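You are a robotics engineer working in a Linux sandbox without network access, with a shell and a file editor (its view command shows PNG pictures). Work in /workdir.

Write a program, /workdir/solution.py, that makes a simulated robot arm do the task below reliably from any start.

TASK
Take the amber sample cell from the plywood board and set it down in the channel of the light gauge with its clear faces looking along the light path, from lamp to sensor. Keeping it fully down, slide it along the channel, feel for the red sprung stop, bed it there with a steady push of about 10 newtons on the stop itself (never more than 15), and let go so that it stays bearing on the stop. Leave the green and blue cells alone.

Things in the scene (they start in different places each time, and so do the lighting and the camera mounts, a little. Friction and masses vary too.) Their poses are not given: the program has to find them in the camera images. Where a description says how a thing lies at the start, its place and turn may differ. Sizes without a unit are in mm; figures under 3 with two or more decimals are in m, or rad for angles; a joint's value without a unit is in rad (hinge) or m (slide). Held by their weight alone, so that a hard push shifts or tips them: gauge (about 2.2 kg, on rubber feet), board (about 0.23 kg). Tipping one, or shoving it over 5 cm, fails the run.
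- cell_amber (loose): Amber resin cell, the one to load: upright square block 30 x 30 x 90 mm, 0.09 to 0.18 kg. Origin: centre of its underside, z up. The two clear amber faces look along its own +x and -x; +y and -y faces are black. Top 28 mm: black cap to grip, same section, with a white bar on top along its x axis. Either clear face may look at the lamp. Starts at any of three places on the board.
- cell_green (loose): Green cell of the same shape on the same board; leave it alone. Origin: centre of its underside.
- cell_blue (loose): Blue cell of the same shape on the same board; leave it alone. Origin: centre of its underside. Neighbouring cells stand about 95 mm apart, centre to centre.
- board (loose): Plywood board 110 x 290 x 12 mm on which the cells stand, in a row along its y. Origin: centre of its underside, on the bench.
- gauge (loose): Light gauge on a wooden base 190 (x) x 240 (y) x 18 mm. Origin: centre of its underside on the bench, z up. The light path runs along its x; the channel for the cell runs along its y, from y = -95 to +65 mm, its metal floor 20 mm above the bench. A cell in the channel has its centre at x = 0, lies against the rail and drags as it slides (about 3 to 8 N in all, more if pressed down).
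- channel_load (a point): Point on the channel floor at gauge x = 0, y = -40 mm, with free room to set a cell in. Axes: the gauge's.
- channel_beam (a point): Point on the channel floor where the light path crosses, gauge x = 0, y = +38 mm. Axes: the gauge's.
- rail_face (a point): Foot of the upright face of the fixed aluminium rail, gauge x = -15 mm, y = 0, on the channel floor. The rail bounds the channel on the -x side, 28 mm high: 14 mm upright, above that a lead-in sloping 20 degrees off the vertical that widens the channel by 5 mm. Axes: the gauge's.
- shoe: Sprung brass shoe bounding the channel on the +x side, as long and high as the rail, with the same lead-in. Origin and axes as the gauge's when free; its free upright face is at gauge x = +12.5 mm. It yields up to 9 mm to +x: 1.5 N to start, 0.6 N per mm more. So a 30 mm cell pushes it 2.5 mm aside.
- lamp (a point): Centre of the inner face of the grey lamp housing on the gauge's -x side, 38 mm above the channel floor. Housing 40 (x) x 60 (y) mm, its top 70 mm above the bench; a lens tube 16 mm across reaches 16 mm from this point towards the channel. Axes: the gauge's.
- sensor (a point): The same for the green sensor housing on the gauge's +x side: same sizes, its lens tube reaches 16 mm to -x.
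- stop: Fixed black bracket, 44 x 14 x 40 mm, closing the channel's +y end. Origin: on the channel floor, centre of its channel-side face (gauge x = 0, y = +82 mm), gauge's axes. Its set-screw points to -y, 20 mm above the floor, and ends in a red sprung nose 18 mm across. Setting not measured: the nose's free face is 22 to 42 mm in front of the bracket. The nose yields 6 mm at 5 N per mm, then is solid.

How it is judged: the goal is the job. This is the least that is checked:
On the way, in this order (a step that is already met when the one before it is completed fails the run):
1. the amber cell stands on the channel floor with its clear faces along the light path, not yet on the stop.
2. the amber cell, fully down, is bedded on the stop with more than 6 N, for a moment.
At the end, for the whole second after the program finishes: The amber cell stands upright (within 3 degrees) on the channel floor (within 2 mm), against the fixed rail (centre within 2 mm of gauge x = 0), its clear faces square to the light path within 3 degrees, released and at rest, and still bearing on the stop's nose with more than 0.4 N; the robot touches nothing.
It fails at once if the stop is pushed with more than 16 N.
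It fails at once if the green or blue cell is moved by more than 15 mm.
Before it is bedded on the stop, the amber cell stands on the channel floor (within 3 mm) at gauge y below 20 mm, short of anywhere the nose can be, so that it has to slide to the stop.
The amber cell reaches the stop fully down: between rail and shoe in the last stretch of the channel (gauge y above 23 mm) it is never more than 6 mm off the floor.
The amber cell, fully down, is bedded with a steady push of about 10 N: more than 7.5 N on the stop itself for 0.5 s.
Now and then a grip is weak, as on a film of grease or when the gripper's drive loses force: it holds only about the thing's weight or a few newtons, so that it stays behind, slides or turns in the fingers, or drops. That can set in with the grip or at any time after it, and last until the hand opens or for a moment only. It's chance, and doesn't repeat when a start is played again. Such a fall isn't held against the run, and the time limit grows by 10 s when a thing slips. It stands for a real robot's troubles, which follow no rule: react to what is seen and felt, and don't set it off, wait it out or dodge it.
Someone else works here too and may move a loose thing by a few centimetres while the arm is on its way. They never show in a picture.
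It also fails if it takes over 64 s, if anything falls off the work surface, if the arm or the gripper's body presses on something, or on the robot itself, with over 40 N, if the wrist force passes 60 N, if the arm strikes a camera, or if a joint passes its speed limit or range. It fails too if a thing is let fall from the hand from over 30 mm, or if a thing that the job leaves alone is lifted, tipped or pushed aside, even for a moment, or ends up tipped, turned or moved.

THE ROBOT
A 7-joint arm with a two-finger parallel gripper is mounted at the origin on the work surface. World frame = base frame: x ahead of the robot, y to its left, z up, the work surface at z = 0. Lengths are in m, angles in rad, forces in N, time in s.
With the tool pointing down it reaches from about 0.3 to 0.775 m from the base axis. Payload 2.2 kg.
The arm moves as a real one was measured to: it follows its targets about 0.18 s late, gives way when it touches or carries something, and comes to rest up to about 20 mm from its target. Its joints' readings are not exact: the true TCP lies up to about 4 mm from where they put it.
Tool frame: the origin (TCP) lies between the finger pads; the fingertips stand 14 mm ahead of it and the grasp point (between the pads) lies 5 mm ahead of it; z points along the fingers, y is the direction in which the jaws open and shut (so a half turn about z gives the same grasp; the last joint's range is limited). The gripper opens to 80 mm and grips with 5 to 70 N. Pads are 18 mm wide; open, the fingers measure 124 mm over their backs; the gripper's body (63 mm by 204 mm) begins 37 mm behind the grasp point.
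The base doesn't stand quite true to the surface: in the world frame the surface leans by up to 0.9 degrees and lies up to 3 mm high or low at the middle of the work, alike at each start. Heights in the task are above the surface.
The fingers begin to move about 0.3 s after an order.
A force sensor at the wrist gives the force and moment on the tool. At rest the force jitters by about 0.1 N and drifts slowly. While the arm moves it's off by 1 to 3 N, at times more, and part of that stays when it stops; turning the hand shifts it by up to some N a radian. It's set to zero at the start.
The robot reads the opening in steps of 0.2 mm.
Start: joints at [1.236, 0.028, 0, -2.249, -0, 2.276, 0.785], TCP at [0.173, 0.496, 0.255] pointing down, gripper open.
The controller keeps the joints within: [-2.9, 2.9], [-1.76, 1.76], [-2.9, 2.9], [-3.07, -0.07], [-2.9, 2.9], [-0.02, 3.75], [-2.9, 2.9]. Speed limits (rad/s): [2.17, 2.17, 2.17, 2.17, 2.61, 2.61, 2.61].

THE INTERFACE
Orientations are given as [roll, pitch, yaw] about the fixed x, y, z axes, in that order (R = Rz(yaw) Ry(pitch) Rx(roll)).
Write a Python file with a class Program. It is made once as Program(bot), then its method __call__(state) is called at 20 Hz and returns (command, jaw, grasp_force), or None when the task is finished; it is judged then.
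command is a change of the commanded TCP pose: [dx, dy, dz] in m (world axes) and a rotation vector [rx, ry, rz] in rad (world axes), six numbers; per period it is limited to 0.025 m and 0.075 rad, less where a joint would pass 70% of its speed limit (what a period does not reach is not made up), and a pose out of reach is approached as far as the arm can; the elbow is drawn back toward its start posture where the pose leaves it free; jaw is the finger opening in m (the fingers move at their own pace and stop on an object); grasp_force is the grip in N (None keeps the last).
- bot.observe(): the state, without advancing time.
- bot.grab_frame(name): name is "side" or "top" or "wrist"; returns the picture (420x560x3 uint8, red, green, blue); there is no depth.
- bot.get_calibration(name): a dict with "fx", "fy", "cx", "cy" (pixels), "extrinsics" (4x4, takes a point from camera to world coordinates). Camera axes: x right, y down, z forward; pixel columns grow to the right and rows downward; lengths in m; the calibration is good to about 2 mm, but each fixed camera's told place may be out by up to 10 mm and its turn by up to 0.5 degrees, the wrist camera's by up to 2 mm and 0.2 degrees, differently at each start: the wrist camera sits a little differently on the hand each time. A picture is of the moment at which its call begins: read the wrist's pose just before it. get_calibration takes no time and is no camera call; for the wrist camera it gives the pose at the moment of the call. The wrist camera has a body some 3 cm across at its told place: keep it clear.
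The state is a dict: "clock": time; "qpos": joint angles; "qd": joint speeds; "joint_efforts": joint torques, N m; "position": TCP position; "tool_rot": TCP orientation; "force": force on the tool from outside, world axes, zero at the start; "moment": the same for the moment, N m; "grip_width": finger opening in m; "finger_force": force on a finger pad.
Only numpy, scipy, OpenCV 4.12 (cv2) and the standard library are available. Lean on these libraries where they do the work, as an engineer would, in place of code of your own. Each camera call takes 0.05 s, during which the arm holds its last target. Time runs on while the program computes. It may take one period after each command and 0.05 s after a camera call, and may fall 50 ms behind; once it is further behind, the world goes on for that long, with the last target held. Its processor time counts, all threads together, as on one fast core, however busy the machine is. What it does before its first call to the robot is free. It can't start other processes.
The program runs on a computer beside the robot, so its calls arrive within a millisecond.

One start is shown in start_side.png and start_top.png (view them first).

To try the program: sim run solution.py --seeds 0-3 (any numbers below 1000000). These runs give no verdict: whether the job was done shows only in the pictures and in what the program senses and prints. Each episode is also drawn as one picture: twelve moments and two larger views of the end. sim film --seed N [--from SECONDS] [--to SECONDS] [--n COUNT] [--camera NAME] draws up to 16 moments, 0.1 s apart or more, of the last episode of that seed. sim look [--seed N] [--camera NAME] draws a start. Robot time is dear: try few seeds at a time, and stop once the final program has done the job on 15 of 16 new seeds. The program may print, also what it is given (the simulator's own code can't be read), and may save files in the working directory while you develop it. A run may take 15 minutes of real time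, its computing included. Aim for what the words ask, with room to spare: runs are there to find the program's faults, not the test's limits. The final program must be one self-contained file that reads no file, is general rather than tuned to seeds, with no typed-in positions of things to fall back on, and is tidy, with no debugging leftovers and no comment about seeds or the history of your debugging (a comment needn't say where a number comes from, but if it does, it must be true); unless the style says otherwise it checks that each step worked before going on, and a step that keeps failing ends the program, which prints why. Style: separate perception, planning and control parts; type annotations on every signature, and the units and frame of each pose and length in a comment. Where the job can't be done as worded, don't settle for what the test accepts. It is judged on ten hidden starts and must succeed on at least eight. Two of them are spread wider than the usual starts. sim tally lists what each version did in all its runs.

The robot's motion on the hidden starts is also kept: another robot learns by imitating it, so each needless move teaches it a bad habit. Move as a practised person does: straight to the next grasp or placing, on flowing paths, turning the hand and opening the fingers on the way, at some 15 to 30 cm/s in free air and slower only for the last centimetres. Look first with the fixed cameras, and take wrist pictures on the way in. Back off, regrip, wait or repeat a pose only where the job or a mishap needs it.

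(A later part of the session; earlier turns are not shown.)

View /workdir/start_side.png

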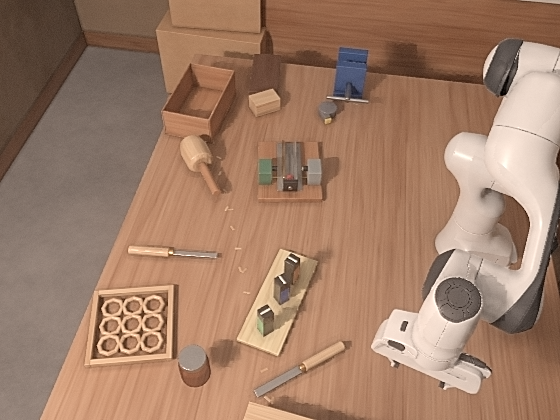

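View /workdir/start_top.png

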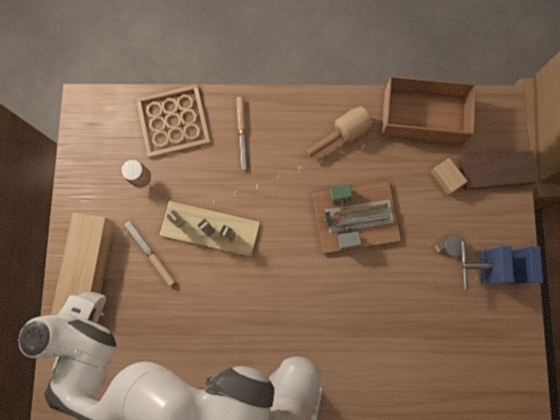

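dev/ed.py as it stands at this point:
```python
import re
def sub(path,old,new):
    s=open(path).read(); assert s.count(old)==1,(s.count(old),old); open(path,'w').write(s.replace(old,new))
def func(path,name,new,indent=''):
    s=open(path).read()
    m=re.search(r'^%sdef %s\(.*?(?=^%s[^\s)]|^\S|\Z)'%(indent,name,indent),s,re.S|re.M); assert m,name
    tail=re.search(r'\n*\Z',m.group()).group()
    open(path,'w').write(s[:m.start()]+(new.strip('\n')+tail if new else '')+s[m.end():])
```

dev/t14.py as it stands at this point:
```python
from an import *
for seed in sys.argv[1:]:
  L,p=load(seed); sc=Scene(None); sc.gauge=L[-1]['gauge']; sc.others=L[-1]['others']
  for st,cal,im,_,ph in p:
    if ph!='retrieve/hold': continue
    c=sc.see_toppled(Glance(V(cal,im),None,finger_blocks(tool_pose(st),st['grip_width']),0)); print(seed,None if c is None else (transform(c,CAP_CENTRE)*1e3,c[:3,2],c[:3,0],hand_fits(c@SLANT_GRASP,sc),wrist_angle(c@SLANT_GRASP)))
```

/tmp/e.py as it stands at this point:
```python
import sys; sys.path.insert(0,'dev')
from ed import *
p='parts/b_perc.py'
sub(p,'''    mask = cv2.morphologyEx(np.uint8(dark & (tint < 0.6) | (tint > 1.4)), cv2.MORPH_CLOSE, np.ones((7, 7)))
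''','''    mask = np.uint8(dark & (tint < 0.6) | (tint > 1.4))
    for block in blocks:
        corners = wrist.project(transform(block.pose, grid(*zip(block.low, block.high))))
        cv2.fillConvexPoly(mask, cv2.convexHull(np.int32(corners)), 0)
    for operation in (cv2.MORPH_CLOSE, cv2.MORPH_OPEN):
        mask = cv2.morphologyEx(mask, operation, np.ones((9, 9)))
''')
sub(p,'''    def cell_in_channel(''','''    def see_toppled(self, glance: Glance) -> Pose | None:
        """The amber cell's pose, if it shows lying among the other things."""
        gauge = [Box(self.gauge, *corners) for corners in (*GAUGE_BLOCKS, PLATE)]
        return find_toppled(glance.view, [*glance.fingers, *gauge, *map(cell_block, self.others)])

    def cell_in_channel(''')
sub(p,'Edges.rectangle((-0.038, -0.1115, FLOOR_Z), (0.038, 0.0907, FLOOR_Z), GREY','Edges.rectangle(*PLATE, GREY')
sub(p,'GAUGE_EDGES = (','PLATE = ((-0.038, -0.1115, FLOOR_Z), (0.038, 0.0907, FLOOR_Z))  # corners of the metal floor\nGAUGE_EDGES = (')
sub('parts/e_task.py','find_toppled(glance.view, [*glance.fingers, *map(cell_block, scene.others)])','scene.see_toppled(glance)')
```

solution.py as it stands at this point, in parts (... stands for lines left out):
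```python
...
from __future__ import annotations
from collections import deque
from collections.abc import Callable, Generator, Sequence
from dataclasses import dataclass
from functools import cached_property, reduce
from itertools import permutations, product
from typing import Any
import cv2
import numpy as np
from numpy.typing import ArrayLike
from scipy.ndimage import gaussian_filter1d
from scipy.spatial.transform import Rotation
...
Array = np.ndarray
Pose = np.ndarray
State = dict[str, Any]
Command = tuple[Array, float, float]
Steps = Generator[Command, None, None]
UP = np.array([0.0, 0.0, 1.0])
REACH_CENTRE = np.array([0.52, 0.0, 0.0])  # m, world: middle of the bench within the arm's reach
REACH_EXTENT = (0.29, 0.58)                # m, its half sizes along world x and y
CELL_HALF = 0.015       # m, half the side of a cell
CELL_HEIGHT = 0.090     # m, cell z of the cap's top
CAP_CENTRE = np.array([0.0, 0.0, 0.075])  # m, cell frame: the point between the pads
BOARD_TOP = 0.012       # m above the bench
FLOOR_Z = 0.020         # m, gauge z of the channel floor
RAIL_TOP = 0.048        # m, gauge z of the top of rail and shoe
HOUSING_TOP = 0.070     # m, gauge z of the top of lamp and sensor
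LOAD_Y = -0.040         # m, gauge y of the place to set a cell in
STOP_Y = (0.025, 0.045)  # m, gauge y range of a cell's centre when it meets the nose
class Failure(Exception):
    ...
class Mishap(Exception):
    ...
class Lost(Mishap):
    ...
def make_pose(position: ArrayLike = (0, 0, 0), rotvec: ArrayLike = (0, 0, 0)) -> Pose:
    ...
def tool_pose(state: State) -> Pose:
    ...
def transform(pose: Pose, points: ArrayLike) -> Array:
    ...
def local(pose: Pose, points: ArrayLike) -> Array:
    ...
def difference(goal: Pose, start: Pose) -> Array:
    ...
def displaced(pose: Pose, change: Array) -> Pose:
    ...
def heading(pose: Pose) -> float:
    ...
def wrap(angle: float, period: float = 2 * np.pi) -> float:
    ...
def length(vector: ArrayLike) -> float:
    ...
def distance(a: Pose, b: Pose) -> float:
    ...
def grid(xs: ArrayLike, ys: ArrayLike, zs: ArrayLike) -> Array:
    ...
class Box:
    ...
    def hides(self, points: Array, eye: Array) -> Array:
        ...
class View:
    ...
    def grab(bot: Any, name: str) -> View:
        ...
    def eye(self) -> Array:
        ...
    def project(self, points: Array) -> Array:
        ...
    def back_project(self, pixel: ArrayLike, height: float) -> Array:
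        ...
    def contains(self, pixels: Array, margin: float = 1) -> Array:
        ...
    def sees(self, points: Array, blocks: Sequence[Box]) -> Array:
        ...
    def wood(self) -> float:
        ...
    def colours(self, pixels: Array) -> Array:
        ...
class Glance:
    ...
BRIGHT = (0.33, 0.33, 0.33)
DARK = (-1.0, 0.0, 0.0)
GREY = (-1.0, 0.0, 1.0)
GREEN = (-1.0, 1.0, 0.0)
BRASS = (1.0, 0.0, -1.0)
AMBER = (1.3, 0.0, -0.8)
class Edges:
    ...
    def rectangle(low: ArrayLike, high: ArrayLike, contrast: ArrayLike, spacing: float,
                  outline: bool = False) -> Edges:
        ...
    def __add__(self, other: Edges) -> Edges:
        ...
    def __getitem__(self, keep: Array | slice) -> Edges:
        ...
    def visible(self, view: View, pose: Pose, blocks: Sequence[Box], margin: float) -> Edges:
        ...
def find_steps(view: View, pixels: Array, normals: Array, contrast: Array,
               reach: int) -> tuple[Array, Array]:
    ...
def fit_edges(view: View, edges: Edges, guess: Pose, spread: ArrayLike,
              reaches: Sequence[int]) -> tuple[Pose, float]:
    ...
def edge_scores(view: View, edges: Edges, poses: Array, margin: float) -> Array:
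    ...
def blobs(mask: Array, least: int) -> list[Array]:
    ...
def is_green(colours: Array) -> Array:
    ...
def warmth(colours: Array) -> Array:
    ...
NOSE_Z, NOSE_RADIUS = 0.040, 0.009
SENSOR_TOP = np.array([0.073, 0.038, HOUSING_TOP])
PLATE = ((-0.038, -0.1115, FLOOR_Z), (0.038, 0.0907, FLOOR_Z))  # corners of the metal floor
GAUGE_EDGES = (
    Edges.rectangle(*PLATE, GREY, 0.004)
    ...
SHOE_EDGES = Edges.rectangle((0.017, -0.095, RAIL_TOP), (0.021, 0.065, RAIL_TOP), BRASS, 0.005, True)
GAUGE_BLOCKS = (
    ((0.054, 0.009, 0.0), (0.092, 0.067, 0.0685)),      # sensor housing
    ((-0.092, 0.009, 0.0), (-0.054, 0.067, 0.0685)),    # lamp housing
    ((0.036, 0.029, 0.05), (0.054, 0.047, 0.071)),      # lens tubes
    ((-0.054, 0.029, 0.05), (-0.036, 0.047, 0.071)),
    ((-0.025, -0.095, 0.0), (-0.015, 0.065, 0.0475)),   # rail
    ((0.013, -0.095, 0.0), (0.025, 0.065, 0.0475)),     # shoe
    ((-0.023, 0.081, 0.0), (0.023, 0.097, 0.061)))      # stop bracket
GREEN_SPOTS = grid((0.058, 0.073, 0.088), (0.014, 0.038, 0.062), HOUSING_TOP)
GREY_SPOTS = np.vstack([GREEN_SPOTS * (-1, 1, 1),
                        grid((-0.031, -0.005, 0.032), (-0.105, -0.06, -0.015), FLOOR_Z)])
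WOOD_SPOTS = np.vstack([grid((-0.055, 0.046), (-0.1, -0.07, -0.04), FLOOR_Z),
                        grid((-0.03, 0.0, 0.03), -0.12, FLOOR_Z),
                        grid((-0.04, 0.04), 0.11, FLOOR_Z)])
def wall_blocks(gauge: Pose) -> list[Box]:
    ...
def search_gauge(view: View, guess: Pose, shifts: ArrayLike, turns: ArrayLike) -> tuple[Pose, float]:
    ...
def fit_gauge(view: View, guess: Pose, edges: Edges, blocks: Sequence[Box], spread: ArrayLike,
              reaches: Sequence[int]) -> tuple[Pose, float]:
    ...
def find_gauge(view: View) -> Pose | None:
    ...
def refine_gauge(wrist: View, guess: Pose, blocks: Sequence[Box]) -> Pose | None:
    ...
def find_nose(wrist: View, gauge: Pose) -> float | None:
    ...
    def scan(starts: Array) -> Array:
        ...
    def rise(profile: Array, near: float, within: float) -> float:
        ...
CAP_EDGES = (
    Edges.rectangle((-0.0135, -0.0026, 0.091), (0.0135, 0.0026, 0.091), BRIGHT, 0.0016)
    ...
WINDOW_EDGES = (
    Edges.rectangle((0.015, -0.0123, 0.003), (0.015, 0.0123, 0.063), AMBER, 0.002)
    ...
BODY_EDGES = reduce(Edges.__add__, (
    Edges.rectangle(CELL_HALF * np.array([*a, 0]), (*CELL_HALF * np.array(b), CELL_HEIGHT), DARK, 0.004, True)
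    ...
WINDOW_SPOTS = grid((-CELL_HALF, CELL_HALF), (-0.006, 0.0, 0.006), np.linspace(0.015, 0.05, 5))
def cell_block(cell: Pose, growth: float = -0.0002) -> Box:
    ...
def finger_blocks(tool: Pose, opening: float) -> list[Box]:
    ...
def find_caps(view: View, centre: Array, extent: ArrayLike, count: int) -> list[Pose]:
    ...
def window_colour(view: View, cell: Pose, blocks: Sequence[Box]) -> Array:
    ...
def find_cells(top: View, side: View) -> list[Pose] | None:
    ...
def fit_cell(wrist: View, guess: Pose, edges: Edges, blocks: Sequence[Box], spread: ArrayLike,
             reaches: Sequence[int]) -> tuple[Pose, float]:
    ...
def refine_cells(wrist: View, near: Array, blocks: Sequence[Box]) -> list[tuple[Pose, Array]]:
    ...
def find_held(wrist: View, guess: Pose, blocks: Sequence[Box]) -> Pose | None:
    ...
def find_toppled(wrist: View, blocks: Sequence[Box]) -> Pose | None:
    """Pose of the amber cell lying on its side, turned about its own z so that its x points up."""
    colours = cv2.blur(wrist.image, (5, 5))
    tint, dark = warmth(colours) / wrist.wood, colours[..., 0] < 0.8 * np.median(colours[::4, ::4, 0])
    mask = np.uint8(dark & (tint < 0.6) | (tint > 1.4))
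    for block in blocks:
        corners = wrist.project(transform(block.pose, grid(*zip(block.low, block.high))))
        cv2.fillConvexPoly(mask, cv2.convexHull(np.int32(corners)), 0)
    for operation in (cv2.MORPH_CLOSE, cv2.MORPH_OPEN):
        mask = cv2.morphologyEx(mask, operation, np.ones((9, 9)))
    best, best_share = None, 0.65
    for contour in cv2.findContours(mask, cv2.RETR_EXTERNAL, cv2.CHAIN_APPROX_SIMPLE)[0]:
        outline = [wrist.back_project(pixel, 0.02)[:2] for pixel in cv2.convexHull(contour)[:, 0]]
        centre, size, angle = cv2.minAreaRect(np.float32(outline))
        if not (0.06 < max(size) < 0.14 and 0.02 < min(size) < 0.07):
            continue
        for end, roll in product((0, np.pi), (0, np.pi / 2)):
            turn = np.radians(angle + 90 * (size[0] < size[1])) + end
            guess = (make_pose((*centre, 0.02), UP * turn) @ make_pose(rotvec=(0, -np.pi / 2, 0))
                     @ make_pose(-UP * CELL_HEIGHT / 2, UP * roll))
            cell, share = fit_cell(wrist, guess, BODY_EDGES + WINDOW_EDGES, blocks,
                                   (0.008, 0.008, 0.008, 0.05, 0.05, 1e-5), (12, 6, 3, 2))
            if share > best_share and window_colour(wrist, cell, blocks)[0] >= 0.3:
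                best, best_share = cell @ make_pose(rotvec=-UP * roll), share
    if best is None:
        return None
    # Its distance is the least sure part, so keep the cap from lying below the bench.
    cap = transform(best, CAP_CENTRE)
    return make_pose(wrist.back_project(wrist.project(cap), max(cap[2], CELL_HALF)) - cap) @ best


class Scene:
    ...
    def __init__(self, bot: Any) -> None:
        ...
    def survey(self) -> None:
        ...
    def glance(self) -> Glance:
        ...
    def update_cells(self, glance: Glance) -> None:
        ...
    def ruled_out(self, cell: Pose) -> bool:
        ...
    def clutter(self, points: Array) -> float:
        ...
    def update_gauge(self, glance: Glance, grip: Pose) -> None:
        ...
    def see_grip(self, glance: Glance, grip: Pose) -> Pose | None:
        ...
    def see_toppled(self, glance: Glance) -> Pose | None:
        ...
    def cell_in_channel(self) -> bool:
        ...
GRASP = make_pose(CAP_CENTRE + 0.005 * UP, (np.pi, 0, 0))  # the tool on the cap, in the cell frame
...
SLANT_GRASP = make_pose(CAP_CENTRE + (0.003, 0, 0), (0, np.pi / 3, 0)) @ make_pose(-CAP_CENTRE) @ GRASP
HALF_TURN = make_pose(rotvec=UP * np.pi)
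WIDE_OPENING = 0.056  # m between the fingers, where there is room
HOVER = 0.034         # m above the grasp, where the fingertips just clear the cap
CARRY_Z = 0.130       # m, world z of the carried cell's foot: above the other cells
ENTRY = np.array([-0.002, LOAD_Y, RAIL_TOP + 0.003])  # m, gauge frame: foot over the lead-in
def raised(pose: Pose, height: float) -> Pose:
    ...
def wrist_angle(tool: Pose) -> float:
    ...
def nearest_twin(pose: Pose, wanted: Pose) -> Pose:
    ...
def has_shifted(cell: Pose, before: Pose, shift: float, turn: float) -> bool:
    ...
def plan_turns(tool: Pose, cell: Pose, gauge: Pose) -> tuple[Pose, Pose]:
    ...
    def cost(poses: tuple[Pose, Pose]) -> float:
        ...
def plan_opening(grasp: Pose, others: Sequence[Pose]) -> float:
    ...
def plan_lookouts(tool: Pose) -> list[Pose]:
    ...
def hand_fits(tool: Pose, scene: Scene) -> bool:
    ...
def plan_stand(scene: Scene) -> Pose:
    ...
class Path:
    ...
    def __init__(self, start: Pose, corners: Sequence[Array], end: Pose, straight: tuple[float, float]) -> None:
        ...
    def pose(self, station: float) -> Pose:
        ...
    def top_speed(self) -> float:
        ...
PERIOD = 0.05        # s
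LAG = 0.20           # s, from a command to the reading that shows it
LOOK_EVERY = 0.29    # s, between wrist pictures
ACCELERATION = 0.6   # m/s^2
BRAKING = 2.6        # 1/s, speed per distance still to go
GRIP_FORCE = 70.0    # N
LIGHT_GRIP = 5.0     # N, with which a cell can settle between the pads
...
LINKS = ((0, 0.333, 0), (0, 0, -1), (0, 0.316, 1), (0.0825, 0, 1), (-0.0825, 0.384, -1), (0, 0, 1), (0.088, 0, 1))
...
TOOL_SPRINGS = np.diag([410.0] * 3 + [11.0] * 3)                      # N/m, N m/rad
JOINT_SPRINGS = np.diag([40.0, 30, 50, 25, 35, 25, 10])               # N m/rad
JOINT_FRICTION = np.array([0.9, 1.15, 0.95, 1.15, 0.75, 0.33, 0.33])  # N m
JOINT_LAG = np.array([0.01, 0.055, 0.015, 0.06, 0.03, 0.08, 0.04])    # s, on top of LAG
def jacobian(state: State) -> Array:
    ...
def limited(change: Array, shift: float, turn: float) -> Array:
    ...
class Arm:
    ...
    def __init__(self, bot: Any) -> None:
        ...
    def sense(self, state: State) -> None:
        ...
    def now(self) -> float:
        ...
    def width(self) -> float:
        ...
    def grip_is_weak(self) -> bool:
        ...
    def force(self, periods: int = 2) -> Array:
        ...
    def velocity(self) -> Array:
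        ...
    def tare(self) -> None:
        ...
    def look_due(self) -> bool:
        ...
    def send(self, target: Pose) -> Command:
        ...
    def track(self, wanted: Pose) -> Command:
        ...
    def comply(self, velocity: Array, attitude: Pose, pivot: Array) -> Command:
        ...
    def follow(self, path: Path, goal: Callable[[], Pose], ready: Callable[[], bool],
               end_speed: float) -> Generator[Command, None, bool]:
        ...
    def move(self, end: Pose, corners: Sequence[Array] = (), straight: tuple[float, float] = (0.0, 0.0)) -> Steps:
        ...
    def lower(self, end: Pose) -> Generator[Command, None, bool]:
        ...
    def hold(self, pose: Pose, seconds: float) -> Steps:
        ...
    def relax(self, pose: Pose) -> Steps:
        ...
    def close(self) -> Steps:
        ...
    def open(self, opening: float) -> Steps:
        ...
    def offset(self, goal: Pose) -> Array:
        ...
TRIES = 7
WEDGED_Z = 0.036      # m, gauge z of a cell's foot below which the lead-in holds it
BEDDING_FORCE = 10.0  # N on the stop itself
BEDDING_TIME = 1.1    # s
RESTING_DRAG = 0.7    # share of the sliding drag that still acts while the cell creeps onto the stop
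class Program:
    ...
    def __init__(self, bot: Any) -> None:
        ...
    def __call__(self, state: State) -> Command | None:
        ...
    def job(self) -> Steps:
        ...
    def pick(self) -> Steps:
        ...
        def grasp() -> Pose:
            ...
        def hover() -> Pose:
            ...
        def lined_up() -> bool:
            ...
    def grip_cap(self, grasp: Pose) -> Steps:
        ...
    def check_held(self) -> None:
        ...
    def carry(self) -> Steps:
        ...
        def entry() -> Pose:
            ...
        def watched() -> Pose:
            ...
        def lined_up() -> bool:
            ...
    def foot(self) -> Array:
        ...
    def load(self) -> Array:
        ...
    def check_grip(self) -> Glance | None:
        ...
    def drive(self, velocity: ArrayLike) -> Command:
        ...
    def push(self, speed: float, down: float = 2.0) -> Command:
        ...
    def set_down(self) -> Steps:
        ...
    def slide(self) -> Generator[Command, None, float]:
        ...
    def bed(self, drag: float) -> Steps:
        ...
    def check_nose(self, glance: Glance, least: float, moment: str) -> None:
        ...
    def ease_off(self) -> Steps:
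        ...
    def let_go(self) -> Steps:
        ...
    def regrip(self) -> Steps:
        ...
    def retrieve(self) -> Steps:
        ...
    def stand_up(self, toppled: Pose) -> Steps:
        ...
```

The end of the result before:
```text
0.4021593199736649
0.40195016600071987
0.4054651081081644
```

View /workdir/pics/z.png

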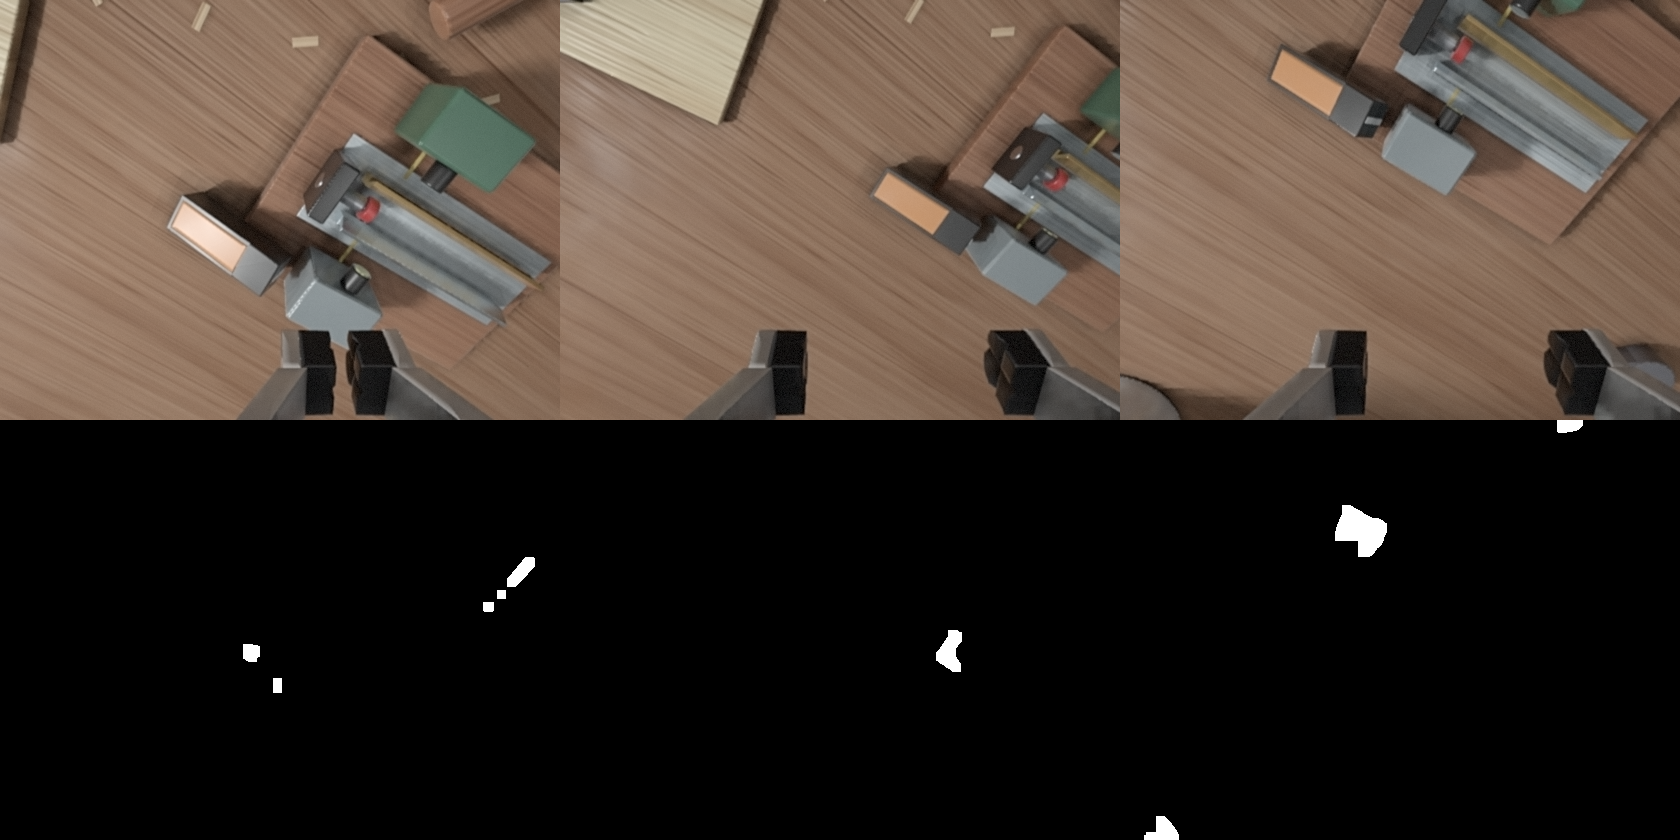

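```bash
cd /workdir; cat > /tmp/e.py <<'E'
import sys; sys.path.insert(0,'dev')
from ed import *
p='parts/b_perc.py'
sub(p,'''    tint, dark = warmth(colours) / wrist.wood, colours[..., 0] < 0.8 * np.median(colours[::4, ::4, 0])
    mask = np.uint8(dark & (tint < 0.6) | (tint > 1.4))
''','''    bench = np.median(colours[::4, ::4], axis=(0, 1))
    black = (colours[..., 0] < 0.8 * bench[0]) & (warmth(colours) < 0.6 * wrist.wood)
    mask = np.uint8(black | (colours @ BRASS > 1.45 * bench @ BRASS))
''')
E
python3 /tmp/e.py; cat parts/*.py > solution.py; python3 dev/t14.py 22 7; python3 dev/stats.py 19 20 21 23 24 25 7; awk 'length>115' solution.py; cat parts/c_plan.py parts/d_ctrl.py
```

```bash
cd /workdir; cat parts/e_task.py
```

```text
22 None
22 (array([493.39, -33.24,  34.51]), array([ 0.05, -0.99,  0.09]), array([-0.  ,  0.09,  1.  ]), False, np.float64(-0.9093639728819669))
22 (array([495.65, -37.9 ,  21.62]), array([ 0.06, -1.  ,  0.04]), array([-0.  ,  0.04,  1.  ]), False, np.float64(-0.9280592028845591))
7 (array([568.86, -73.1 ,  15.  ]), array([-0.2 , -0.98, -0.02]), array([-0.  , -0.02,  1.  ]), True, np.float64(-0.7163269605739719))
19 wait 0.00 0.00 grasp [-0.6  1.8 78.9] entry x 0.5 bed [-2.9 42.4 21.8] clear f 20 c 32 end [ 0.2 -0.6 -0.1]
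20 wait 0.00 0.20 grasp [-1.   1.1 79.8] entry x -1.2 bed [-2.  40.6 20.6] clear f 48 c 82 end [ 0.2 -0.5 -0.1]
21 wait 0.00 0.00 grasp [ 1.1 -1.8 78.9] entry x 0.4 bed [-1.4 36.2 21.6] clear f 68 c 30 end [ 0.3 -0.5 -0. ]
23 wait 0.00 0.00 grasp [-0.1  0.2 80. ] entry x 0.8 bed [-2.4 35.9 21.2] clear f 38 c 32 end [ 0.4 -0.4 -0.1]
24 wait 0.00 0.00 grasp [ 0.4  1.7 79.7] entry x 0.0 bed [-1.3 37.8 21.4] clear f 44 c 46 end [ 0.4 -0.5 -0.2]
25 wait 0.00 0.45 grasp [ 0.8  1.4 78.8] entry x -1.3 bed [-2.  38.5 19.6] clear f 23 c 56 end [ 0.4  0.2 -0. ]
7 wait 1.93 0.00 grasp [-0.1  0.4 80.1] entry x -1.3 bed [-2.7 42.3 20.9] clear f 27 c 46 end [ 0.8 -0.5 -0.3]
            if y > STOP_Y[0] - 0.004 and behind and push > np.median(behind) + 3 and length(arm.velocity()) < 0.007:
# ----------------------------------------------------------------------------
# Planning
# ----------------------------------------------------------------------------

GRASP = make_pose(CAP_CENTRE + 0.005 * UP, (np.pi, 0, 0))  # the tool on the cap, in the cell frame
# The same for a toppled cell: the hand leans 30 degrees to take it and 60 degrees to stand it up.
SLANT_GRASP = make_pose(CAP_CENTRE + (0.003, 0, 0), (0, np.pi / 3, 0)) @ make_pose(-CAP_CENTRE) @ GRASP
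HALF_TURN = make_pose(rotvec=UP * np.pi)
WIDE_OPENING = 0.056  # m between the fingers, where there is room
HOVER = 0.034         # m above the grasp, where the fingertips just clear the cap
CARRY_Z = 0.130       # m, world z of the carried cell's foot: above the other cells
ENTRY = np.array([-0.002, LOAD_Y, RAIL_TOP + 0.003])  # m, gauge frame: foot over the lead-in


def raised(pose: Pose, height: float) -> Pose:
    """The pose moved up by `height` (m, world z)."""
    return make_pose(UP * height) @ pose


def wrist_angle(tool: Pose) -> float:
    """Roughly the last joint's angle (rad) for a downward tool pose."""
    return wrap(np.arctan2(tool[1, 3], tool[0, 3]) - heading(tool) + np.pi / 4)


def nearest_twin(pose: Pose, wanted: Pose) -> Pose:
    """The pose or its half turn about its own z, whichever is turned more like `wanted`."""
    return pose if pose[:3, 1] @ wanted[:3, 1] >= 0 else pose @ HALF_TURN


def has_shifted(cell: Pose, before: Pose, shift: float, turn: float) -> bool:
    """Whether the cap has moved by over `shift` (m) or `turn` (rad); both poses in the same frame."""
    return (length(transform(cell, CAP_CENTRE) - transform(before, CAP_CENTRE)) > shift
            or length(difference(cell, before)[3:]) > turn)


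def plan_turns(tool: Pose, cell: Pose, gauge: Pose) -> tuple[Pose, Pose]:
    """The tool's poses at the cell and in the channel that need the least turning of the hand.

    The jaws close on the black faces, so that a pad, not friction, carries the push on the stop.
    """
    def cost(poses: tuple[Pose, Pose]) -> float:
        angles = np.array([wrist_angle(pose) for pose in (tool, *poses)])
        return np.abs(np.diff(angles)).sum() + 10 * (abs(angles[1]) > 2.6) + 5 * (abs(angles[2]) > 1.6)

    grasp, place = cell @ GRASP, gauge @ make_pose(ENTRY) @ GRASP
    return min(((a, b) for a in (grasp, grasp @ HALF_TURN) for b in (place, place @ HALF_TURN)), key=cost)


def plan_opening(grasp: Pose, others: Sequence[Pose]) -> float:
    """The widest useful opening (m) at which the fingers' backs clear the other cells."""
    ticks = np.linspace(-CELL_HALF, CELL_HALF, 16)
    points = local(grasp, np.vstack([transform(other, grid(ticks, ticks, CELL_HEIGHT)) for other in others]))
    room = np.abs(points[np.abs(points[:, 0]) < 0.014, 1]).min(initial=1.0)
    return float(np.clip(2 * (room - 0.023), 0.038, WIDE_OPENING))


def plan_lookouts(tool: Pose) -> list[Pose]:
    """Tool poses from which to look for a cell lost with the tool at a pose, nearest first."""
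    down = make_pose(np.append(tool[:2, 3], 0), UP * heading(tool)) @ make_pose(rotvec=(np.pi, 0, 0))
    offsets = ((0, 0, max(tool[2, 3], 0.16)), (-0.07, 0.08, 0.26), (-0.07, -0.08, 0.26))
    return [make_pose(offset) @ down for offset in offsets]


def hand_fits(tool: Pose, scene: Scene) -> bool:
    """Whether the open hand can come down to a pose without meeting the gauge or another cell."""
    fingers = grid((-0.012, 0.012), np.linspace(-0.045, 0.045, 7), (0.012, -0.015))
    body = grid(np.linspace(-0.035, 0.035, 5), np.linspace(-0.105, 0.105, 15), np.linspace(-0.13, -0.032, 6))
    blocks = [*(cell_block(other, 0.006) for other in scene.others),
              *(Box(scene.gauge, *corners) for corners in GAUGE_BLOCKS)]
    return not any(block.hides(transform(tool, np.vstack([fingers, body])), 1e3 * UP).any() for block in blocks)


def plan_stand(scene: Scene) -> Pose:
    """A pose for the toppled cell to stand in, on the barest stretch of bench with room for the hand."""
    footprint = grid(np.linspace(-0.1, 0.22, 50), np.linspace(-0.12, 0.12, 40), 0).reshape(50, 40, 3)
    places = [make_pose(rotvec=UP * bearing) @ make_pose((radius, 0, 0), UP * np.pi / 2)
              for bearing, radius in product(np.linspace(-1.3, 0.5, 10), (0.33, 0.39))]
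    return min(places, key=lambda place: scene.clutter(transform(place, footprint)))


class Path:
    """A tool path through corner points (m, world), rounded off, with the hand turning on the way."""

    def __init__(self, start: Pose, corners: Sequence[Array], end: Pose, straight: tuple[float, float]) -> None:
        """straight: stretches (m) at the start and at the end in which the hand does not turn."""
        points = np.array([start[:3, 3], *corners, end[:3, 3]])
        knots = np.append(0, np.cumsum(np.linalg.norm(np.diff(points, axis=0), axis=1) + 1e-6))
        self.start, self.end, self.length = start, end, knots[-1]
        self.stations = np.linspace(0, self.length, 300)  # m along the unrounded path
        line = np.column_stack([np.interp(self.stations, knots, axis) for axis in points.T])
        line = np.pad(line, ((299, 299), (0, 0)), "reflect", reflect_type="odd")
        self.points = gaussian_filter1d(line, min(0.022 / self.stations[1], 60), axis=0)[299:-299]
        self.turning = (min(straight[0], 0.4 * self.length), max(self.length - straight[1], 0.6 * self.length))
        swing = wrap(np.arctan2(end[1, 3], end[0, 3]) - np.arctan2(start[1, 3], start[0, 3]))
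        self.spin = swing + wrist_angle(start) - wrist_angle(end)  # rad about world z
        self.tilt = difference(make_pose(rotvec=-UP * self.spin) @ end, start)[3:]

    def pose(self, station: float) -> Pose:
        """The tool's pose at a distance (m) along the path."""
        share = np.interp(station, self.turning, (0, 1))
        pose = make_pose(rotvec=UP * self.spin * share) @ make_pose(rotvec=self.tilt * share) @ self.start
        pose[:3, 3] = [np.interp(station, self.stations, axis) for axis in self.points.T]
        return pose

    def top_speed(self) -> float:
        """The cruising speed (m/s) that leaves the hand time to turn, and more to tilt."""
        angle = np.hypot(self.spin, 3 * length(self.tilt)) + 1e-6
        return min(0.27, 1.1 * (self.turning[1] - self.turning[0]) / angle)


# ----------------------------------------------------------------------------
# Control
# ----------------------------------------------------------------------------

PERIOD = 0.05        # s
LAG = 0.20           # s, from a command to the reading that shows it
LOOK_EVERY = 0.29    # s, between wrist pictures
ACCELERATION = 0.6   # m/s^2
BRAKING = 2.6        # 1/s, speed per distance still to go
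GRIP_FORCE = 70.0    # N
LIGHT_GRIP = 5.0     # N, with which a cell can settle between the pads
# Per joint: offset along x (m), offset along z (m) and twist (quarter turns), from its parent.
LINKS = ((0, 0.333, 0), (0, 0, -1), (0, 0.316, 1), (0.0825, 0, 1), (-0.0825, 0.384, -1), (0, 0, 1), (0.088, 0, 1))
# The arm as springs against joint friction, fitted to its recorded motion.
TOOL_SPRINGS = np.diag([410.0] * 3 + [11.0] * 3)                      # N/m, N m/rad
JOINT_SPRINGS = np.diag([40.0, 30, 50, 25, 35, 25, 10])               # N m/rad
JOINT_FRICTION = np.array([0.9, 1.15, 0.95, 1.15, 0.75, 0.33, 0.33])  # N m
JOINT_LAG = np.array([0.01, 0.055, 0.015, 0.06, 0.03, 0.08, 0.04])    # s, on top of LAG


def jacobian(state: State) -> Array:
    """The tool's motion (m, rad; world axes) per rad of each joint."""
    frame, columns = np.eye(4), []
    for (out, up, twist), angle in zip(LINKS, state["qpos"]):
        frame = frame @ make_pose((out, 0, 0), (twist * np.pi / 2, 0, 0)) @ make_pose(UP * up, UP * angle)
        columns.append(np.append(np.cross(frame[:3, 2], state["position"] - frame[:3, 3]), frame[:3, 2]))
    return np.array(columns).T


def limited(change: Array, shift: float, turn: float) -> Array:
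    """A pose change with its shift cut to `shift` (m) and its rotation to `turn` (rad)."""
    return np.concatenate([part * min(1.0, most / (length(part) + 1e-12))
                           for part, most in ((change[:3], shift), (change[3:], turn))])


class Arm:
    """Makes the compliant, lagging arm follow poses in free air and forces in contact."""

    def __init__(self, bot: Any) -> None:
        self.bot = bot
        self.state: State = bot.observe()
        self.tool = tool_pose(self.state)    # measured pose
        self.wanted = self.tool.copy()       # where the tool should be
        self.target = self.tool.copy()       # what the robot was told
        self.trim = np.zeros(6)              # m, rad, world axes: added to the target against sag
        self.lead = np.zeros(6)              # the same, against friction and lag
        self.jaw = 0.08                      # m
        self.squeeze = GRIP_FORCE            # N
        self.zero = np.zeros(3)              # N, world axes: the force reading without contact
        self.speed = 0.0                     # m/s at the end of the last move
        self.dt = PERIOD
        self.looked = -np.inf
        self.wishes: deque[tuple[float, Pose]] = deque(maxlen=12)
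        self.recent: deque[State] = deque([self.state], maxlen=12)

    def sense(self, state: State) -> None:
        """Take in the robot's state at the start of a period."""
        self.dt = float(np.clip(state["clock"] - self.now, PERIOD, 2 * PERIOD))
        self.state, self.tool = state, tool_pose(state)
        self.recent.append(state)

    @property
    def now(self) -> float:
        """The time (s) of the latest state."""
        return self.state["clock"]

    @property
    def width(self) -> float:
        """The fingers' opening (m)."""
        return self.state["grip_width"]

    def grip_is_weak(self) -> bool:
        """Whether the pads press with far less than the full grip force."""
        return self.state["finger_force"] < 0.4 * GRIP_FORCE

    def force(self, periods: int = 2) -> Array:
        """Contact force on the tool (N, world axes), averaged over the last periods."""
        return np.mean([state["force"] for state in list(self.recent)[-periods:]], axis=0) - self.zero

    def velocity(self) -> Array:
        """The tool's velocity (m/s, world axes)."""
        before = list(self.recent)[-3:][0]
        return (self.state["position"] - before["position"]) / max(self.now - before["clock"], PERIOD)

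    def tare(self) -> None:
        """Take the present force reading as no contact."""
        self.zero = self.zero + self.force(5)

    def look_due(self) -> bool:
        """Whether it is time for another wrist picture."""
        due = self.now - self.looked > LOOK_EVERY
        self.looked = self.now if due else self.looked
        return due

    def send(self, target: Pose) -> Command:
        """The command that moves the robot's target towards a pose, within the joints' speeds."""
        change = limited(difference(target, self.target), 0.019, 0.068)
        sweep = abs(wrap(wrist_angle(displaced(self.target, change)) - wrist_angle(self.target)))
        change *= min(1.0, 0.085 / (sweep + 1e-9))
        self.target = displaced(self.target, change)
        return change, self.jaw, self.squeeze

    def track(self, wanted: Pose) -> Command:
        """Follow a pose, leading the joints by their friction and lag, and trimming away the rest."""
        motion, drift = jacobian(self.state), self.state["qpos"] - list(self.recent)[-2:][0]["qpos"]
        turns = drift + np.linalg.pinv(motion) @ (difference(wanted, self.wanted) - motion @ drift)
        speeds = turns / self.dt
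        stiffness = motion.T @ TOOL_SPRINGS @ motion + JOINT_SPRINGS
        lead = motion @ (np.linalg.solve(stiffness, JOINT_FRICTION * np.tanh(speeds / 0.008)) + JOINT_LAG * speeds)
        self.wanted, self.lead = wanted, self.lead + 0.6 * (lead - self.lead)
        self.wishes.append((self.bot.observe()["clock"], wanted))
        times = [time for time, _ in self.wishes]
        errors = np.array([difference(pose, self.tool) for _, pose in self.wishes])
        error = np.array([np.interp(self.now - LAG, times, column) for column in errors.T])
        gain = np.interp(length(self.velocity()), (0.08, 0.2), (2.5, 0.6))
        self.trim = limited(self.trim + gain * self.dt * limited(error, 0.005, 0.02), 0.05, 0.2)
        return self.send(displaced(wanted, self.trim + self.lead))

    def comply(self, velocity: Array, attitude: Pose, pivot: Array) -> Command:
        """Drive a pivot (m, world) at a velocity (m/s, world), keeping the tool turned as `attitude`."""
        turn = 2.5 * limited(difference(attitude, self.tool), 0, 0.03)[3:]
        shift = velocity + np.cross(turn, self.tool[:3, 3] - pivot)
        command = self.send(displaced(self.target, np.concatenate([shift, turn]) * self.dt))
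        self.wanted, self.lead, self.speed = self.tool, difference(self.target, self.tool) - self.trim, 0.0
        self.wishes.clear()
        return command

    def follow(self, path: Path, goal: Callable[[], Pose], ready: Callable[[], bool],
               end_speed: float) -> Generator[Command, None, bool]:
        """Run along a path, bending it to end at `goal()`, which is asked anew in each period.

        The last centimetres wait until a large bend is made. The arm passes the end at `end_speed`
        (m/s) if `ready()`; otherwise it waits there for a while. Returns whether it got ready.
        """
        station, bend, waited = 0.0, np.zeros(6), 0.0
        while waited < 2.5:
            miss = difference(goal(), path.end) - bend
            bend += limited(miss * 6 * self.dt, 0.12 * self.dt, 0.6 * self.dt)
            room = path.length - station - np.clip(2 * (length(miss[:3]) - 0.005), 0, 0.04)
            self.speed = min(self.speed + ACCELERATION * self.dt, path.top_speed(),
                             max(end_speed, 0.02 + BRAKING * room) if room >= 0 else 0.0)
            station = min(station + self.speed * self.dt, path.length)
            yield self.track(displaced(path.pose(station), bend * min(1.0, 2 * station / path.length)))
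            if station >= path.length:
                if ready():
                    self.speed = min(self.speed, end_speed)
                    return True
                self.speed, waited = 0.0, waited + self.dt
        return False

    def move(self, end: Pose, corners: Sequence[Array] = (), straight: tuple[float, float] = (0.0, 0.0)) -> Steps:
        """Go to a pose along a `Path` with the given corners and straight stretches."""
        yield from self.follow(Path(self.wanted, corners, end, straight), lambda: end, lambda: True, 0.0)

    def lower(self, end: Pose) -> Generator[Command, None, bool]:
        """Go straight to a pose, but stop if something pushes the hand up. Returns whether it did."""
        self.tare()
        for command in self.move(end):
            yield command
            if self.force()[2] > 6.0:
                yield from self.relax(self.tool)
                return True
        return False

    def hold(self, pose: Pose, seconds: float) -> Steps:
        """Stay at a pose for a time (s)."""
        for _ in range(round(seconds / PERIOD)):
            yield self.track(pose)

    def relax(self, pose: Pose) -> Steps:
        """Let the arm settle towards a pose without straining against what it holds."""
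        self.lead, self.speed = np.zeros(6), 0.0
        for _ in range(round(2 * LAG / PERIOD)):
            yield self.send(displaced(pose, self.trim))
        self.wanted = self.tool
        self.wishes.clear()

    def close(self) -> Steps:
        """Close the fingers with the full grip force until they stop."""
        self.jaw, self.squeeze, began = 0.0, GRIP_FORCE, self.now
        while self.now - began < 2.0 and (
                self.now - began < 0.5 or self.recent[-2]["grip_width"] - self.width > 0.0003):
            yield self.track(self.wanted)

    def open(self, opening: float) -> Steps:
        """Open the fingers towards a width (m) until they are clear of a cell, with the arm still."""
        self.jaw, began = opening, self.now
        while self.now - began < 0.4 or self.width < min(opening - 0.002, 0.042):
            if self.now - began > 2.0:
                raise Failure("the fingers do not open")
            yield self.send(self.target)

    def offset(self, goal: Pose) -> Array:
        """How far the tool is from a pose: shift (m) and turn (rad) in that pose's axes."""
        return np.abs(difference(goal, self.tool).reshape(2, 3) @ goal[:3, :3]).ravel()
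```

```text
# ----------------------------------------------------------------------------
# Control: the steps of the job
# ----------------------------------------------------------------------------

TRIES = 7
WEDGED_Z = 0.036      # m, gauge z of a cell's foot below which the lead-in holds it
BEDDING_FORCE = 10.0  # N on the stop itself
BEDDING_TIME = 1.1    # s
RESTING_DRAG = 0.7    # share of the sliding drag that still acts while the cell creeps onto the stop


class Program:
    """Runs the job, one command per call."""

    def __init__(self, bot: Any) -> None:
        self.scene, self.arm = Scene(bot), Arm(bot)
        self.grip: Pose = np.eye(4)          # the held cell, in the tool frame
        self.place: Pose = np.eye(4)         # planned pose of the tool over the channel
        self.sound: Pose = np.eye(4)         # the tool's pose while the grip was last sound
        self.airborne = False                # whether the cell would fall if let go
        self.free_nose: float | None = None  # m, gauge y of the nose's back edge before it is touched
        self.steps = self.job()

    def __call__(self, state: State) -> Command | None:
        self.arm.sense(state)
        try:
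            return next(self.steps, None)
        except Failure as failure:
            print(f"Stopped: {failure}.")
            return None

    def job(self) -> Steps:
        """The whole job; after a mishap, it goes on from wherever the cell is."""
        self.scene.survey()
        take, reason = self.pick, ""
        for _ in range(TRIES):
            try:
                yield from take()
                if not self.scene.cell_in_channel():
                    yield from self.carry()
                yield from self.set_down()
                drag = yield from self.slide()
                yield from self.bed(drag)
                yield from self.ease_off()
                yield from self.let_go()
                print("Done: the amber cell is bedded on the stop and released.")
                return
            except Mishap as mishap:
                take, reason = self.retrieve if isinstance(mishap, Lost) else self.regrip, str(mishap)
                print(f"Mishap at {self.arm.now:.1f} s: {reason}.")
        raise Failure(f"{TRIES} tries failed; in the last, {reason}")

    # Taking the cell

    def pick(self) -> Steps:
        """Go to the standing amber cell, correcting the aim on the way in, and grip its cap."""
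        arm, scene = self.arm, self.scene
        planned, self.place = plan_turns(arm.wanted, scene.cell, scene.gauge)

        def grasp() -> Pose:
            return nearest_twin(scene.cell @ GRASP, planned)

        def hover() -> Pose:
            if distance(arm.tool, scene.cell) < 0.16 and arm.look_due():
                scene.update_cells(scene.glance())
            arm.jaw = plan_opening(grasp(), scene.others)
            return raised(grasp(), HOVER)

        def lined_up() -> bool:
            offset, slack = arm.offset(grasp()), 0.35 * (arm.jaw / 2 - CELL_HALF)
            return (arm.now - scene.cell_seen < 0.7 and abs(arm.width - arm.jaw) < 0.004
                    and offset[0] < 0.005 and offset[1] < slack and offset[5] < 0.06)

        end = raised(planned, HOVER)
        corners = [raised(end, 0.06)[:3, 3]] if distance(arm.wanted, end) > 0.02 else []
        if not (yield from arm.follow(Path(arm.wanted, corners, end, (0.0, 0.055)), hover, lined_up, 0.06)):
            raise Lost("the amber cell is not where it was expected")
        yield from self.grip_cap(grasp())

    def grip_cap(self, grasp: Pose) -> Steps:
        """Move the open fingers to a grasp, close them and check the grip."""
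        arm = self.arm
        if (yield from arm.lower(grasp)):
            raise Lost("a finger met something on the way down")
        yield from arm.close()
        self.grip, self.sound, self.airborne = np.linalg.inv(GRASP), grasp, False
        if arm.width < 0.025:
            raise Lost("the fingers closed on nothing")
        if arm.width > 0.033:
            raise Lost("the fingers did not close squarely on the cap")
        if arm.grip_is_weak():
            raise Mishap("the grip is weak")
        grip = self.scene.see_grip(self.scene.glance(), self.grip)
        if grip is None:
            raise Lost("the amber face does not show between the fingers")
        self.grip = grip

    def check_held(self) -> None:
        """Raise a mishap if the fingers are empty; otherwise note where the cell is."""
        if self.arm.width < 0.025:
            raise Lost("the cell slipped out of the fingers")
        self.scene.cell = self.arm.tool @ self.grip

    def carry(self) -> Steps:
        """Lift the cell over the others and bring it down to the channel's lead-in."""
        arm, scene = self.arm, self.scene

        def entry() -> Pose:
            cell = nearest_twin(scene.gauge @ make_pose(ENTRY), self.place @ self.grip)
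            return cell @ np.linalg.inv(self.grip)

        def watched() -> Pose:
            self.check_held()
            self.airborne = self.airborne or arm.wanted[2, 3] > start[2, 3] + 0.02
            if arm.grip_is_weak() and not self.airborne:
                raise Mishap("the grip gave way")
            if distance(arm.tool, scene.gauge) < 0.16 and arm.look_due():
                glance = scene.glance()
                grip = scene.see_grip(glance, self.grip)
                self.grip = self.grip if grip is None else grip
                scene.update_gauge(glance, self.grip)
            return entry()

        def lined_up() -> bool:
            miss = np.abs(self.foot() + 0.15 * arm.velocity() @ scene.gauge[:3, :3] - ENTRY)
            return (arm.now - scene.gauge_seen < 0.7 and miss[0] < 0.0025 and miss[1] < 0.012
                    and arm.offset(entry())[3:].max() < 0.03)

        start, end = arm.wanted, entry()
        corners = [np.append(pose[:2, 3], CARRY_Z + GRASP[2, 3]) for pose in (start, end)]
        if not (yield from arm.follow(Path(start, corners, end, (0.08, 0.06)), watched, lined_up, 0.04)):
            raise Mishap("the cell could not be lined up with the channel")
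        arm.tare()

    # Working in the channel

    def foot(self) -> Array:
        """The centre of the held cell's underside (m, gauge frame)."""
        return local(self.scene.gauge, (self.arm.tool @ self.grip)[:3, 3])

    def load(self) -> Array:
        """The force with which the hand pushes the cell (N, gauge axes)."""
        return -self.arm.force() @ self.scene.gauge[:3, :3]

    def check_grip(self) -> Glance | None:
        """Raise a mishap if the cell has moved in the fingers. Returns the picture, if one was due."""
        arm = self.arm
        self.check_held()
        if arm.width > 0.031 or arm.grip_is_weak():
            raise Mishap("the grip gave way")
        glance = self.scene.glance() if arm.look_due() else None
        grip = self.scene.see_grip(glance, self.grip) if glance else None
        if grip is not None:
            if has_shifted(grip, self.grip, 0.004, 0.06):
                raise Mishap("the cell slid in the fingers")
            # The soft pads let the cell lean a little along the channel: follow that, smoothed.
            lean = difference(np.linalg.inv(self.grip) @ grip, np.eye(4)) * (0, 0.3, 0, 0.3, 0, 0)
            self.grip = self.grip @ make_pose(lean[:3], lean[3:])
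        self.sound = tool_pose(arm.recent[-3])
        return glance

    def drive(self, velocity: ArrayLike) -> Command:
        """Drive the cell's foot at a velocity (m/s, gauge axes), keeping it square to the gauge."""
        cell, gauge = self.arm.tool @ self.grip, self.scene.gauge
        attitude = nearest_twin(gauge, cell) @ np.linalg.inv(self.grip)
        return self.arm.comply(gauge[:3, :3] @ velocity, attitude, cell[:3, 3])

    def push(self, speed: float, down: float = 2.0) -> Command:
        """Drive the cell along gauge y (m/s), lightly against the rail and pressed down (N)."""
        load = self.load()
        return self.drive((-0.0025 * (load[0] + 0.5), speed, -0.003 * (load[2] + down)))

    def set_down(self) -> Steps:
        """Press the cell down between rail and shoe until it is felt to stand on the floor."""
        arm, began = self.arm, self.arm.now
        while True:
            foot = self.foot()
            if foot[2] > RAIL_TOP + 0.002:
                arm.tare()
            load, height = self.load(), foot[2] - FLOOR_Z
            self.airborne = foot[2] > WEDGED_Z
            if height < 0.005 and -load[2] > 7 and arm.velocity()[2] > -0.004:
                break
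            if -load[2] > 18 or arm.now - began > 6:
                raise Mishap("the cell did not go down to the channel floor")
            if self.airborne:
                self.check_held()
                self.sound = arm.tool
            else:
                self.check_grip()
            across = 1.5 * (ENTRY[0] - foot[0]) * (foot[2] > RAIL_TOP - 0.006) - 0.002 * load[0]
            yield self.drive((across, 0, -np.interp(height, (0.008, 0.015), (0.014, 0.04))))
        if has_shifted(self.grip, np.linalg.inv(GRASP), 0.009, 0.09):
            raise Mishap("the cell sits too far askew in the fingers to be pushed")

    def slide(self) -> Generator[Command, None, float]:
        """Slide the cell until the push rises above its drag. Returns the drag (N).

        A cell that a mishap has left near the stop is first drawn back, so that its drag can be felt.
        """
        arm, began = self.arm, self.arm.now
        while self.foot()[1] > STOP_Y[0] - 0.015 and arm.now - began < 4:
            self.check_grip()
            yield self.push(-0.03)
        trail, sightings, floor = [], [], self.foot()[2]
        while True:
            (_, y, z), push, glance = self.foot(), self.load()[1], self.check_grip()
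            trail.append((y, push))
            if glance and y > 0:
                sightings.append((y, find_nose(glance.view, self.scene.gauge)))
            behind = [force for place, force in trail if y - 0.012 < place < y - 0.003]
            if y > STOP_Y[0] - 0.004 and behind and push > np.median(behind) + 3 and length(arm.velocity()) < 0.007:
                self.free_nose = next((nose for place, nose in sightings[::-1] if place < y - 0.0015), None)
                return float(np.median(behind))
            if z > floor + 0.004:
                raise Mishap("the cell rose off the channel floor")
            if push > 16 or y > STOP_Y[1] + 0.008 or arm.now - began > 14:
                raise Mishap("the stop was not felt where it should be")
            yield self.push(np.interp(y, (STOP_Y[0] - 0.025, STOP_Y[0] - 0.01), (0.045, 0.013)))

    def bed(self, drag: float) -> Steps:
        """Hold the cell on the stop with the bedding force, on top of its drag (N)."""
        arm, began, met, held = self.arm, self.arm.now, self.foot()[1], 0.0
        while held < BEDDING_TIME:
            self.check_grip()
            if self.foot()[1] > met + 0.005 or arm.now - began > 7:
                raise Mishap("the push on the stop did not become steady")
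            miss = BEDDING_FORCE + RESTING_DRAG * drag - self.load()[1]
            held = held + arm.dt if abs(miss) < 1.5 else 0.0
            yield self.push(np.clip(0.005 * miss, -0.014, 0.014))
        print(f"Pushing with {self.load()[1]:.1f} N; the sliding drag was {drag:.1f} N.")
        self.check_nose(self.scene.glance(), 0.0013, "bedded")

    def check_nose(self, glance: Glance, least: float, moment: str) -> None:
        """Raise a mishap if the nose is seen to be pressed in by less than `least` (m)."""
        nose = find_nose(glance.view, self.scene.gauge)
        if nose is None or self.free_nose is None:
            print(f"With the cell {moment}, the nose does not show and is unchecked.")
            return
        print(f"With the cell {moment}, the nose is pressed in by {1000 * (nose - self.free_nose):.2f} mm.")
        if nose - self.free_nose < least:
            raise Mishap(f"the {moment} cell bears too lightly on the stop")

    def ease_off(self) -> Steps:
        """Take the push away, then the grip, so that the nose does not throw the cell back."""
        arm, began, bedded = self.arm, self.arm.now, self.foot()[1]
        while self.load()[1] > 0.7 and self.foot()[1] > bedded - 0.0026 and arm.now - began < 4:
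            yield self.push(-np.clip(0.004 * self.load()[1], 0.008, 0.04), 1.3)
        for squeeze in np.geomspace(GRIP_FORCE, LIGHT_GRIP, 7):
            arm.squeeze = float(squeeze)
            yield self.push(0.0, 1.3)

    def let_go(self) -> Steps:
        """Open the fingers, see that the cell stays upright on the stop, and lift the hand clear."""
        arm, scene = self.arm, self.scene
        self.sound = arm.tool
        yield from arm.open(WIDE_OPENING)
        glance = scene.glance()
        self.check_nose(glance, 0.00015, "released")
        if scene.see_grip(glance, self.grip) is not None and abs(scene.cell[:3, 2] @ scene.gauge[:3, 1]) > 0.04:
            raise Mishap("the released cell leans")
        yield from arm.move(raised(arm.tool, 0.06))
        yield from arm.hold(arm.wanted, LAG)

    # Recovering from mishaps

    def regrip(self) -> Steps:
        """Take the load off a cell that stands between the fingers, and grip it afresh.

        A cell that is still in the air stays in the hand.
        """
        arm, scene = self.arm, self.scene
        if self.airborne:
            return
        yield from arm.relax(raised(self.sound, min(0.0, arm.tool[2, 3] - self.sound[2, 3])))
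        scene.cell = arm.tool @ self.grip
        yield from arm.open(min(plan_opening(arm.tool, scene.others), 0.046))
        glance = scene.glance()
        if scene.see_grip(glance, np.linalg.inv(glance.tool) @ scene.cell) is None:
            raise Lost("the cell no longer stands between the fingers")
        yield from arm.hold(arm.tool, 0.15)
        yield from self.grip_cap(scene.cell @ GRASP)

    def retrieve(self) -> Steps:
        """Look for a lost cell around where it last was, and pick it up again."""
        arm, scene = self.arm, self.scene
        if arm.width > 0.025 and arm.jaw == 0.0:
            yield from arm.open(plan_opening(arm.tool, scene.others))
        scene.cell = make_pose(np.append(scene.cell[:2, 3], BOARD_TOP))
        for lookout in plan_lookouts(arm.wanted):
            yield from arm.move(lookout)
            arm.jaw = WIDE_OPENING
            yield from arm.hold(lookout, 2 * LAG)
            glance = scene.glance()
            scene.update_cells(glance)
            if scene.cell_seen < glance.time:
                toppled = scene.see_toppled(glance)
                if toppled is None:
                    continue
                yield from self.stand_up(toppled)
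            yield from self.pick()
            return
        raise Failure("the amber cell is not seen anywhere near where it was lost")

    def stand_up(self, toppled: Pose) -> Steps:
        """Take the cell lying at a pose by its cap, and stand it on bare bench."""
        arm, scene = self.arm, self.scene
        grasp, scene.cell = toppled @ SLANT_GRASP, plan_stand(scene)
        if abs(wrist_angle(grasp)) > 2.8 or not hand_fits(grasp, scene):
            raise Failure("the amber cell has toppled where the hand cannot take it")
        yield from arm.move(raised(grasp, 0.04), [raised(grasp, 0.17)[:3, 3]], (0.0, 0.09))
        yield from arm.lower(grasp)
        yield from arm.close()
        if not 0.025 < arm.width < 0.034 or arm.grip_is_weak():
            raise Lost("the fingers did not get a firm hold of the toppled cell")
        stand = scene.cell @ SLANT_GRASP
        corners = [raised(grasp, 0.2)[:3, 3], raised(stand, 0.14)[:3, 3]]
        for command in arm.move(raised(stand, 0.018), corners, (0.1, 0.04)):
            yield command
            if arm.width < 0.025:
                scene.cell = arm.tool
                raise Lost("the cell slipped out of the fingers")
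        yield from arm.hold(arm.wanted, 2 * LAG)
        arm.tare()
        while arm.force()[2] < 3.5:
            if arm.tool[2, 3] < stand[2, 3] - 0.03:
                raise Failure("the bench was not felt under the cell")
            yield arm.comply(-0.02 * UP, stand, arm.tool[:3, 3])
        yield from arm.open(WIDE_OPENING)
        yield from arm.move(plan_lookouts(arm.wanted)[0], straight=(0.03, 0.0))
```

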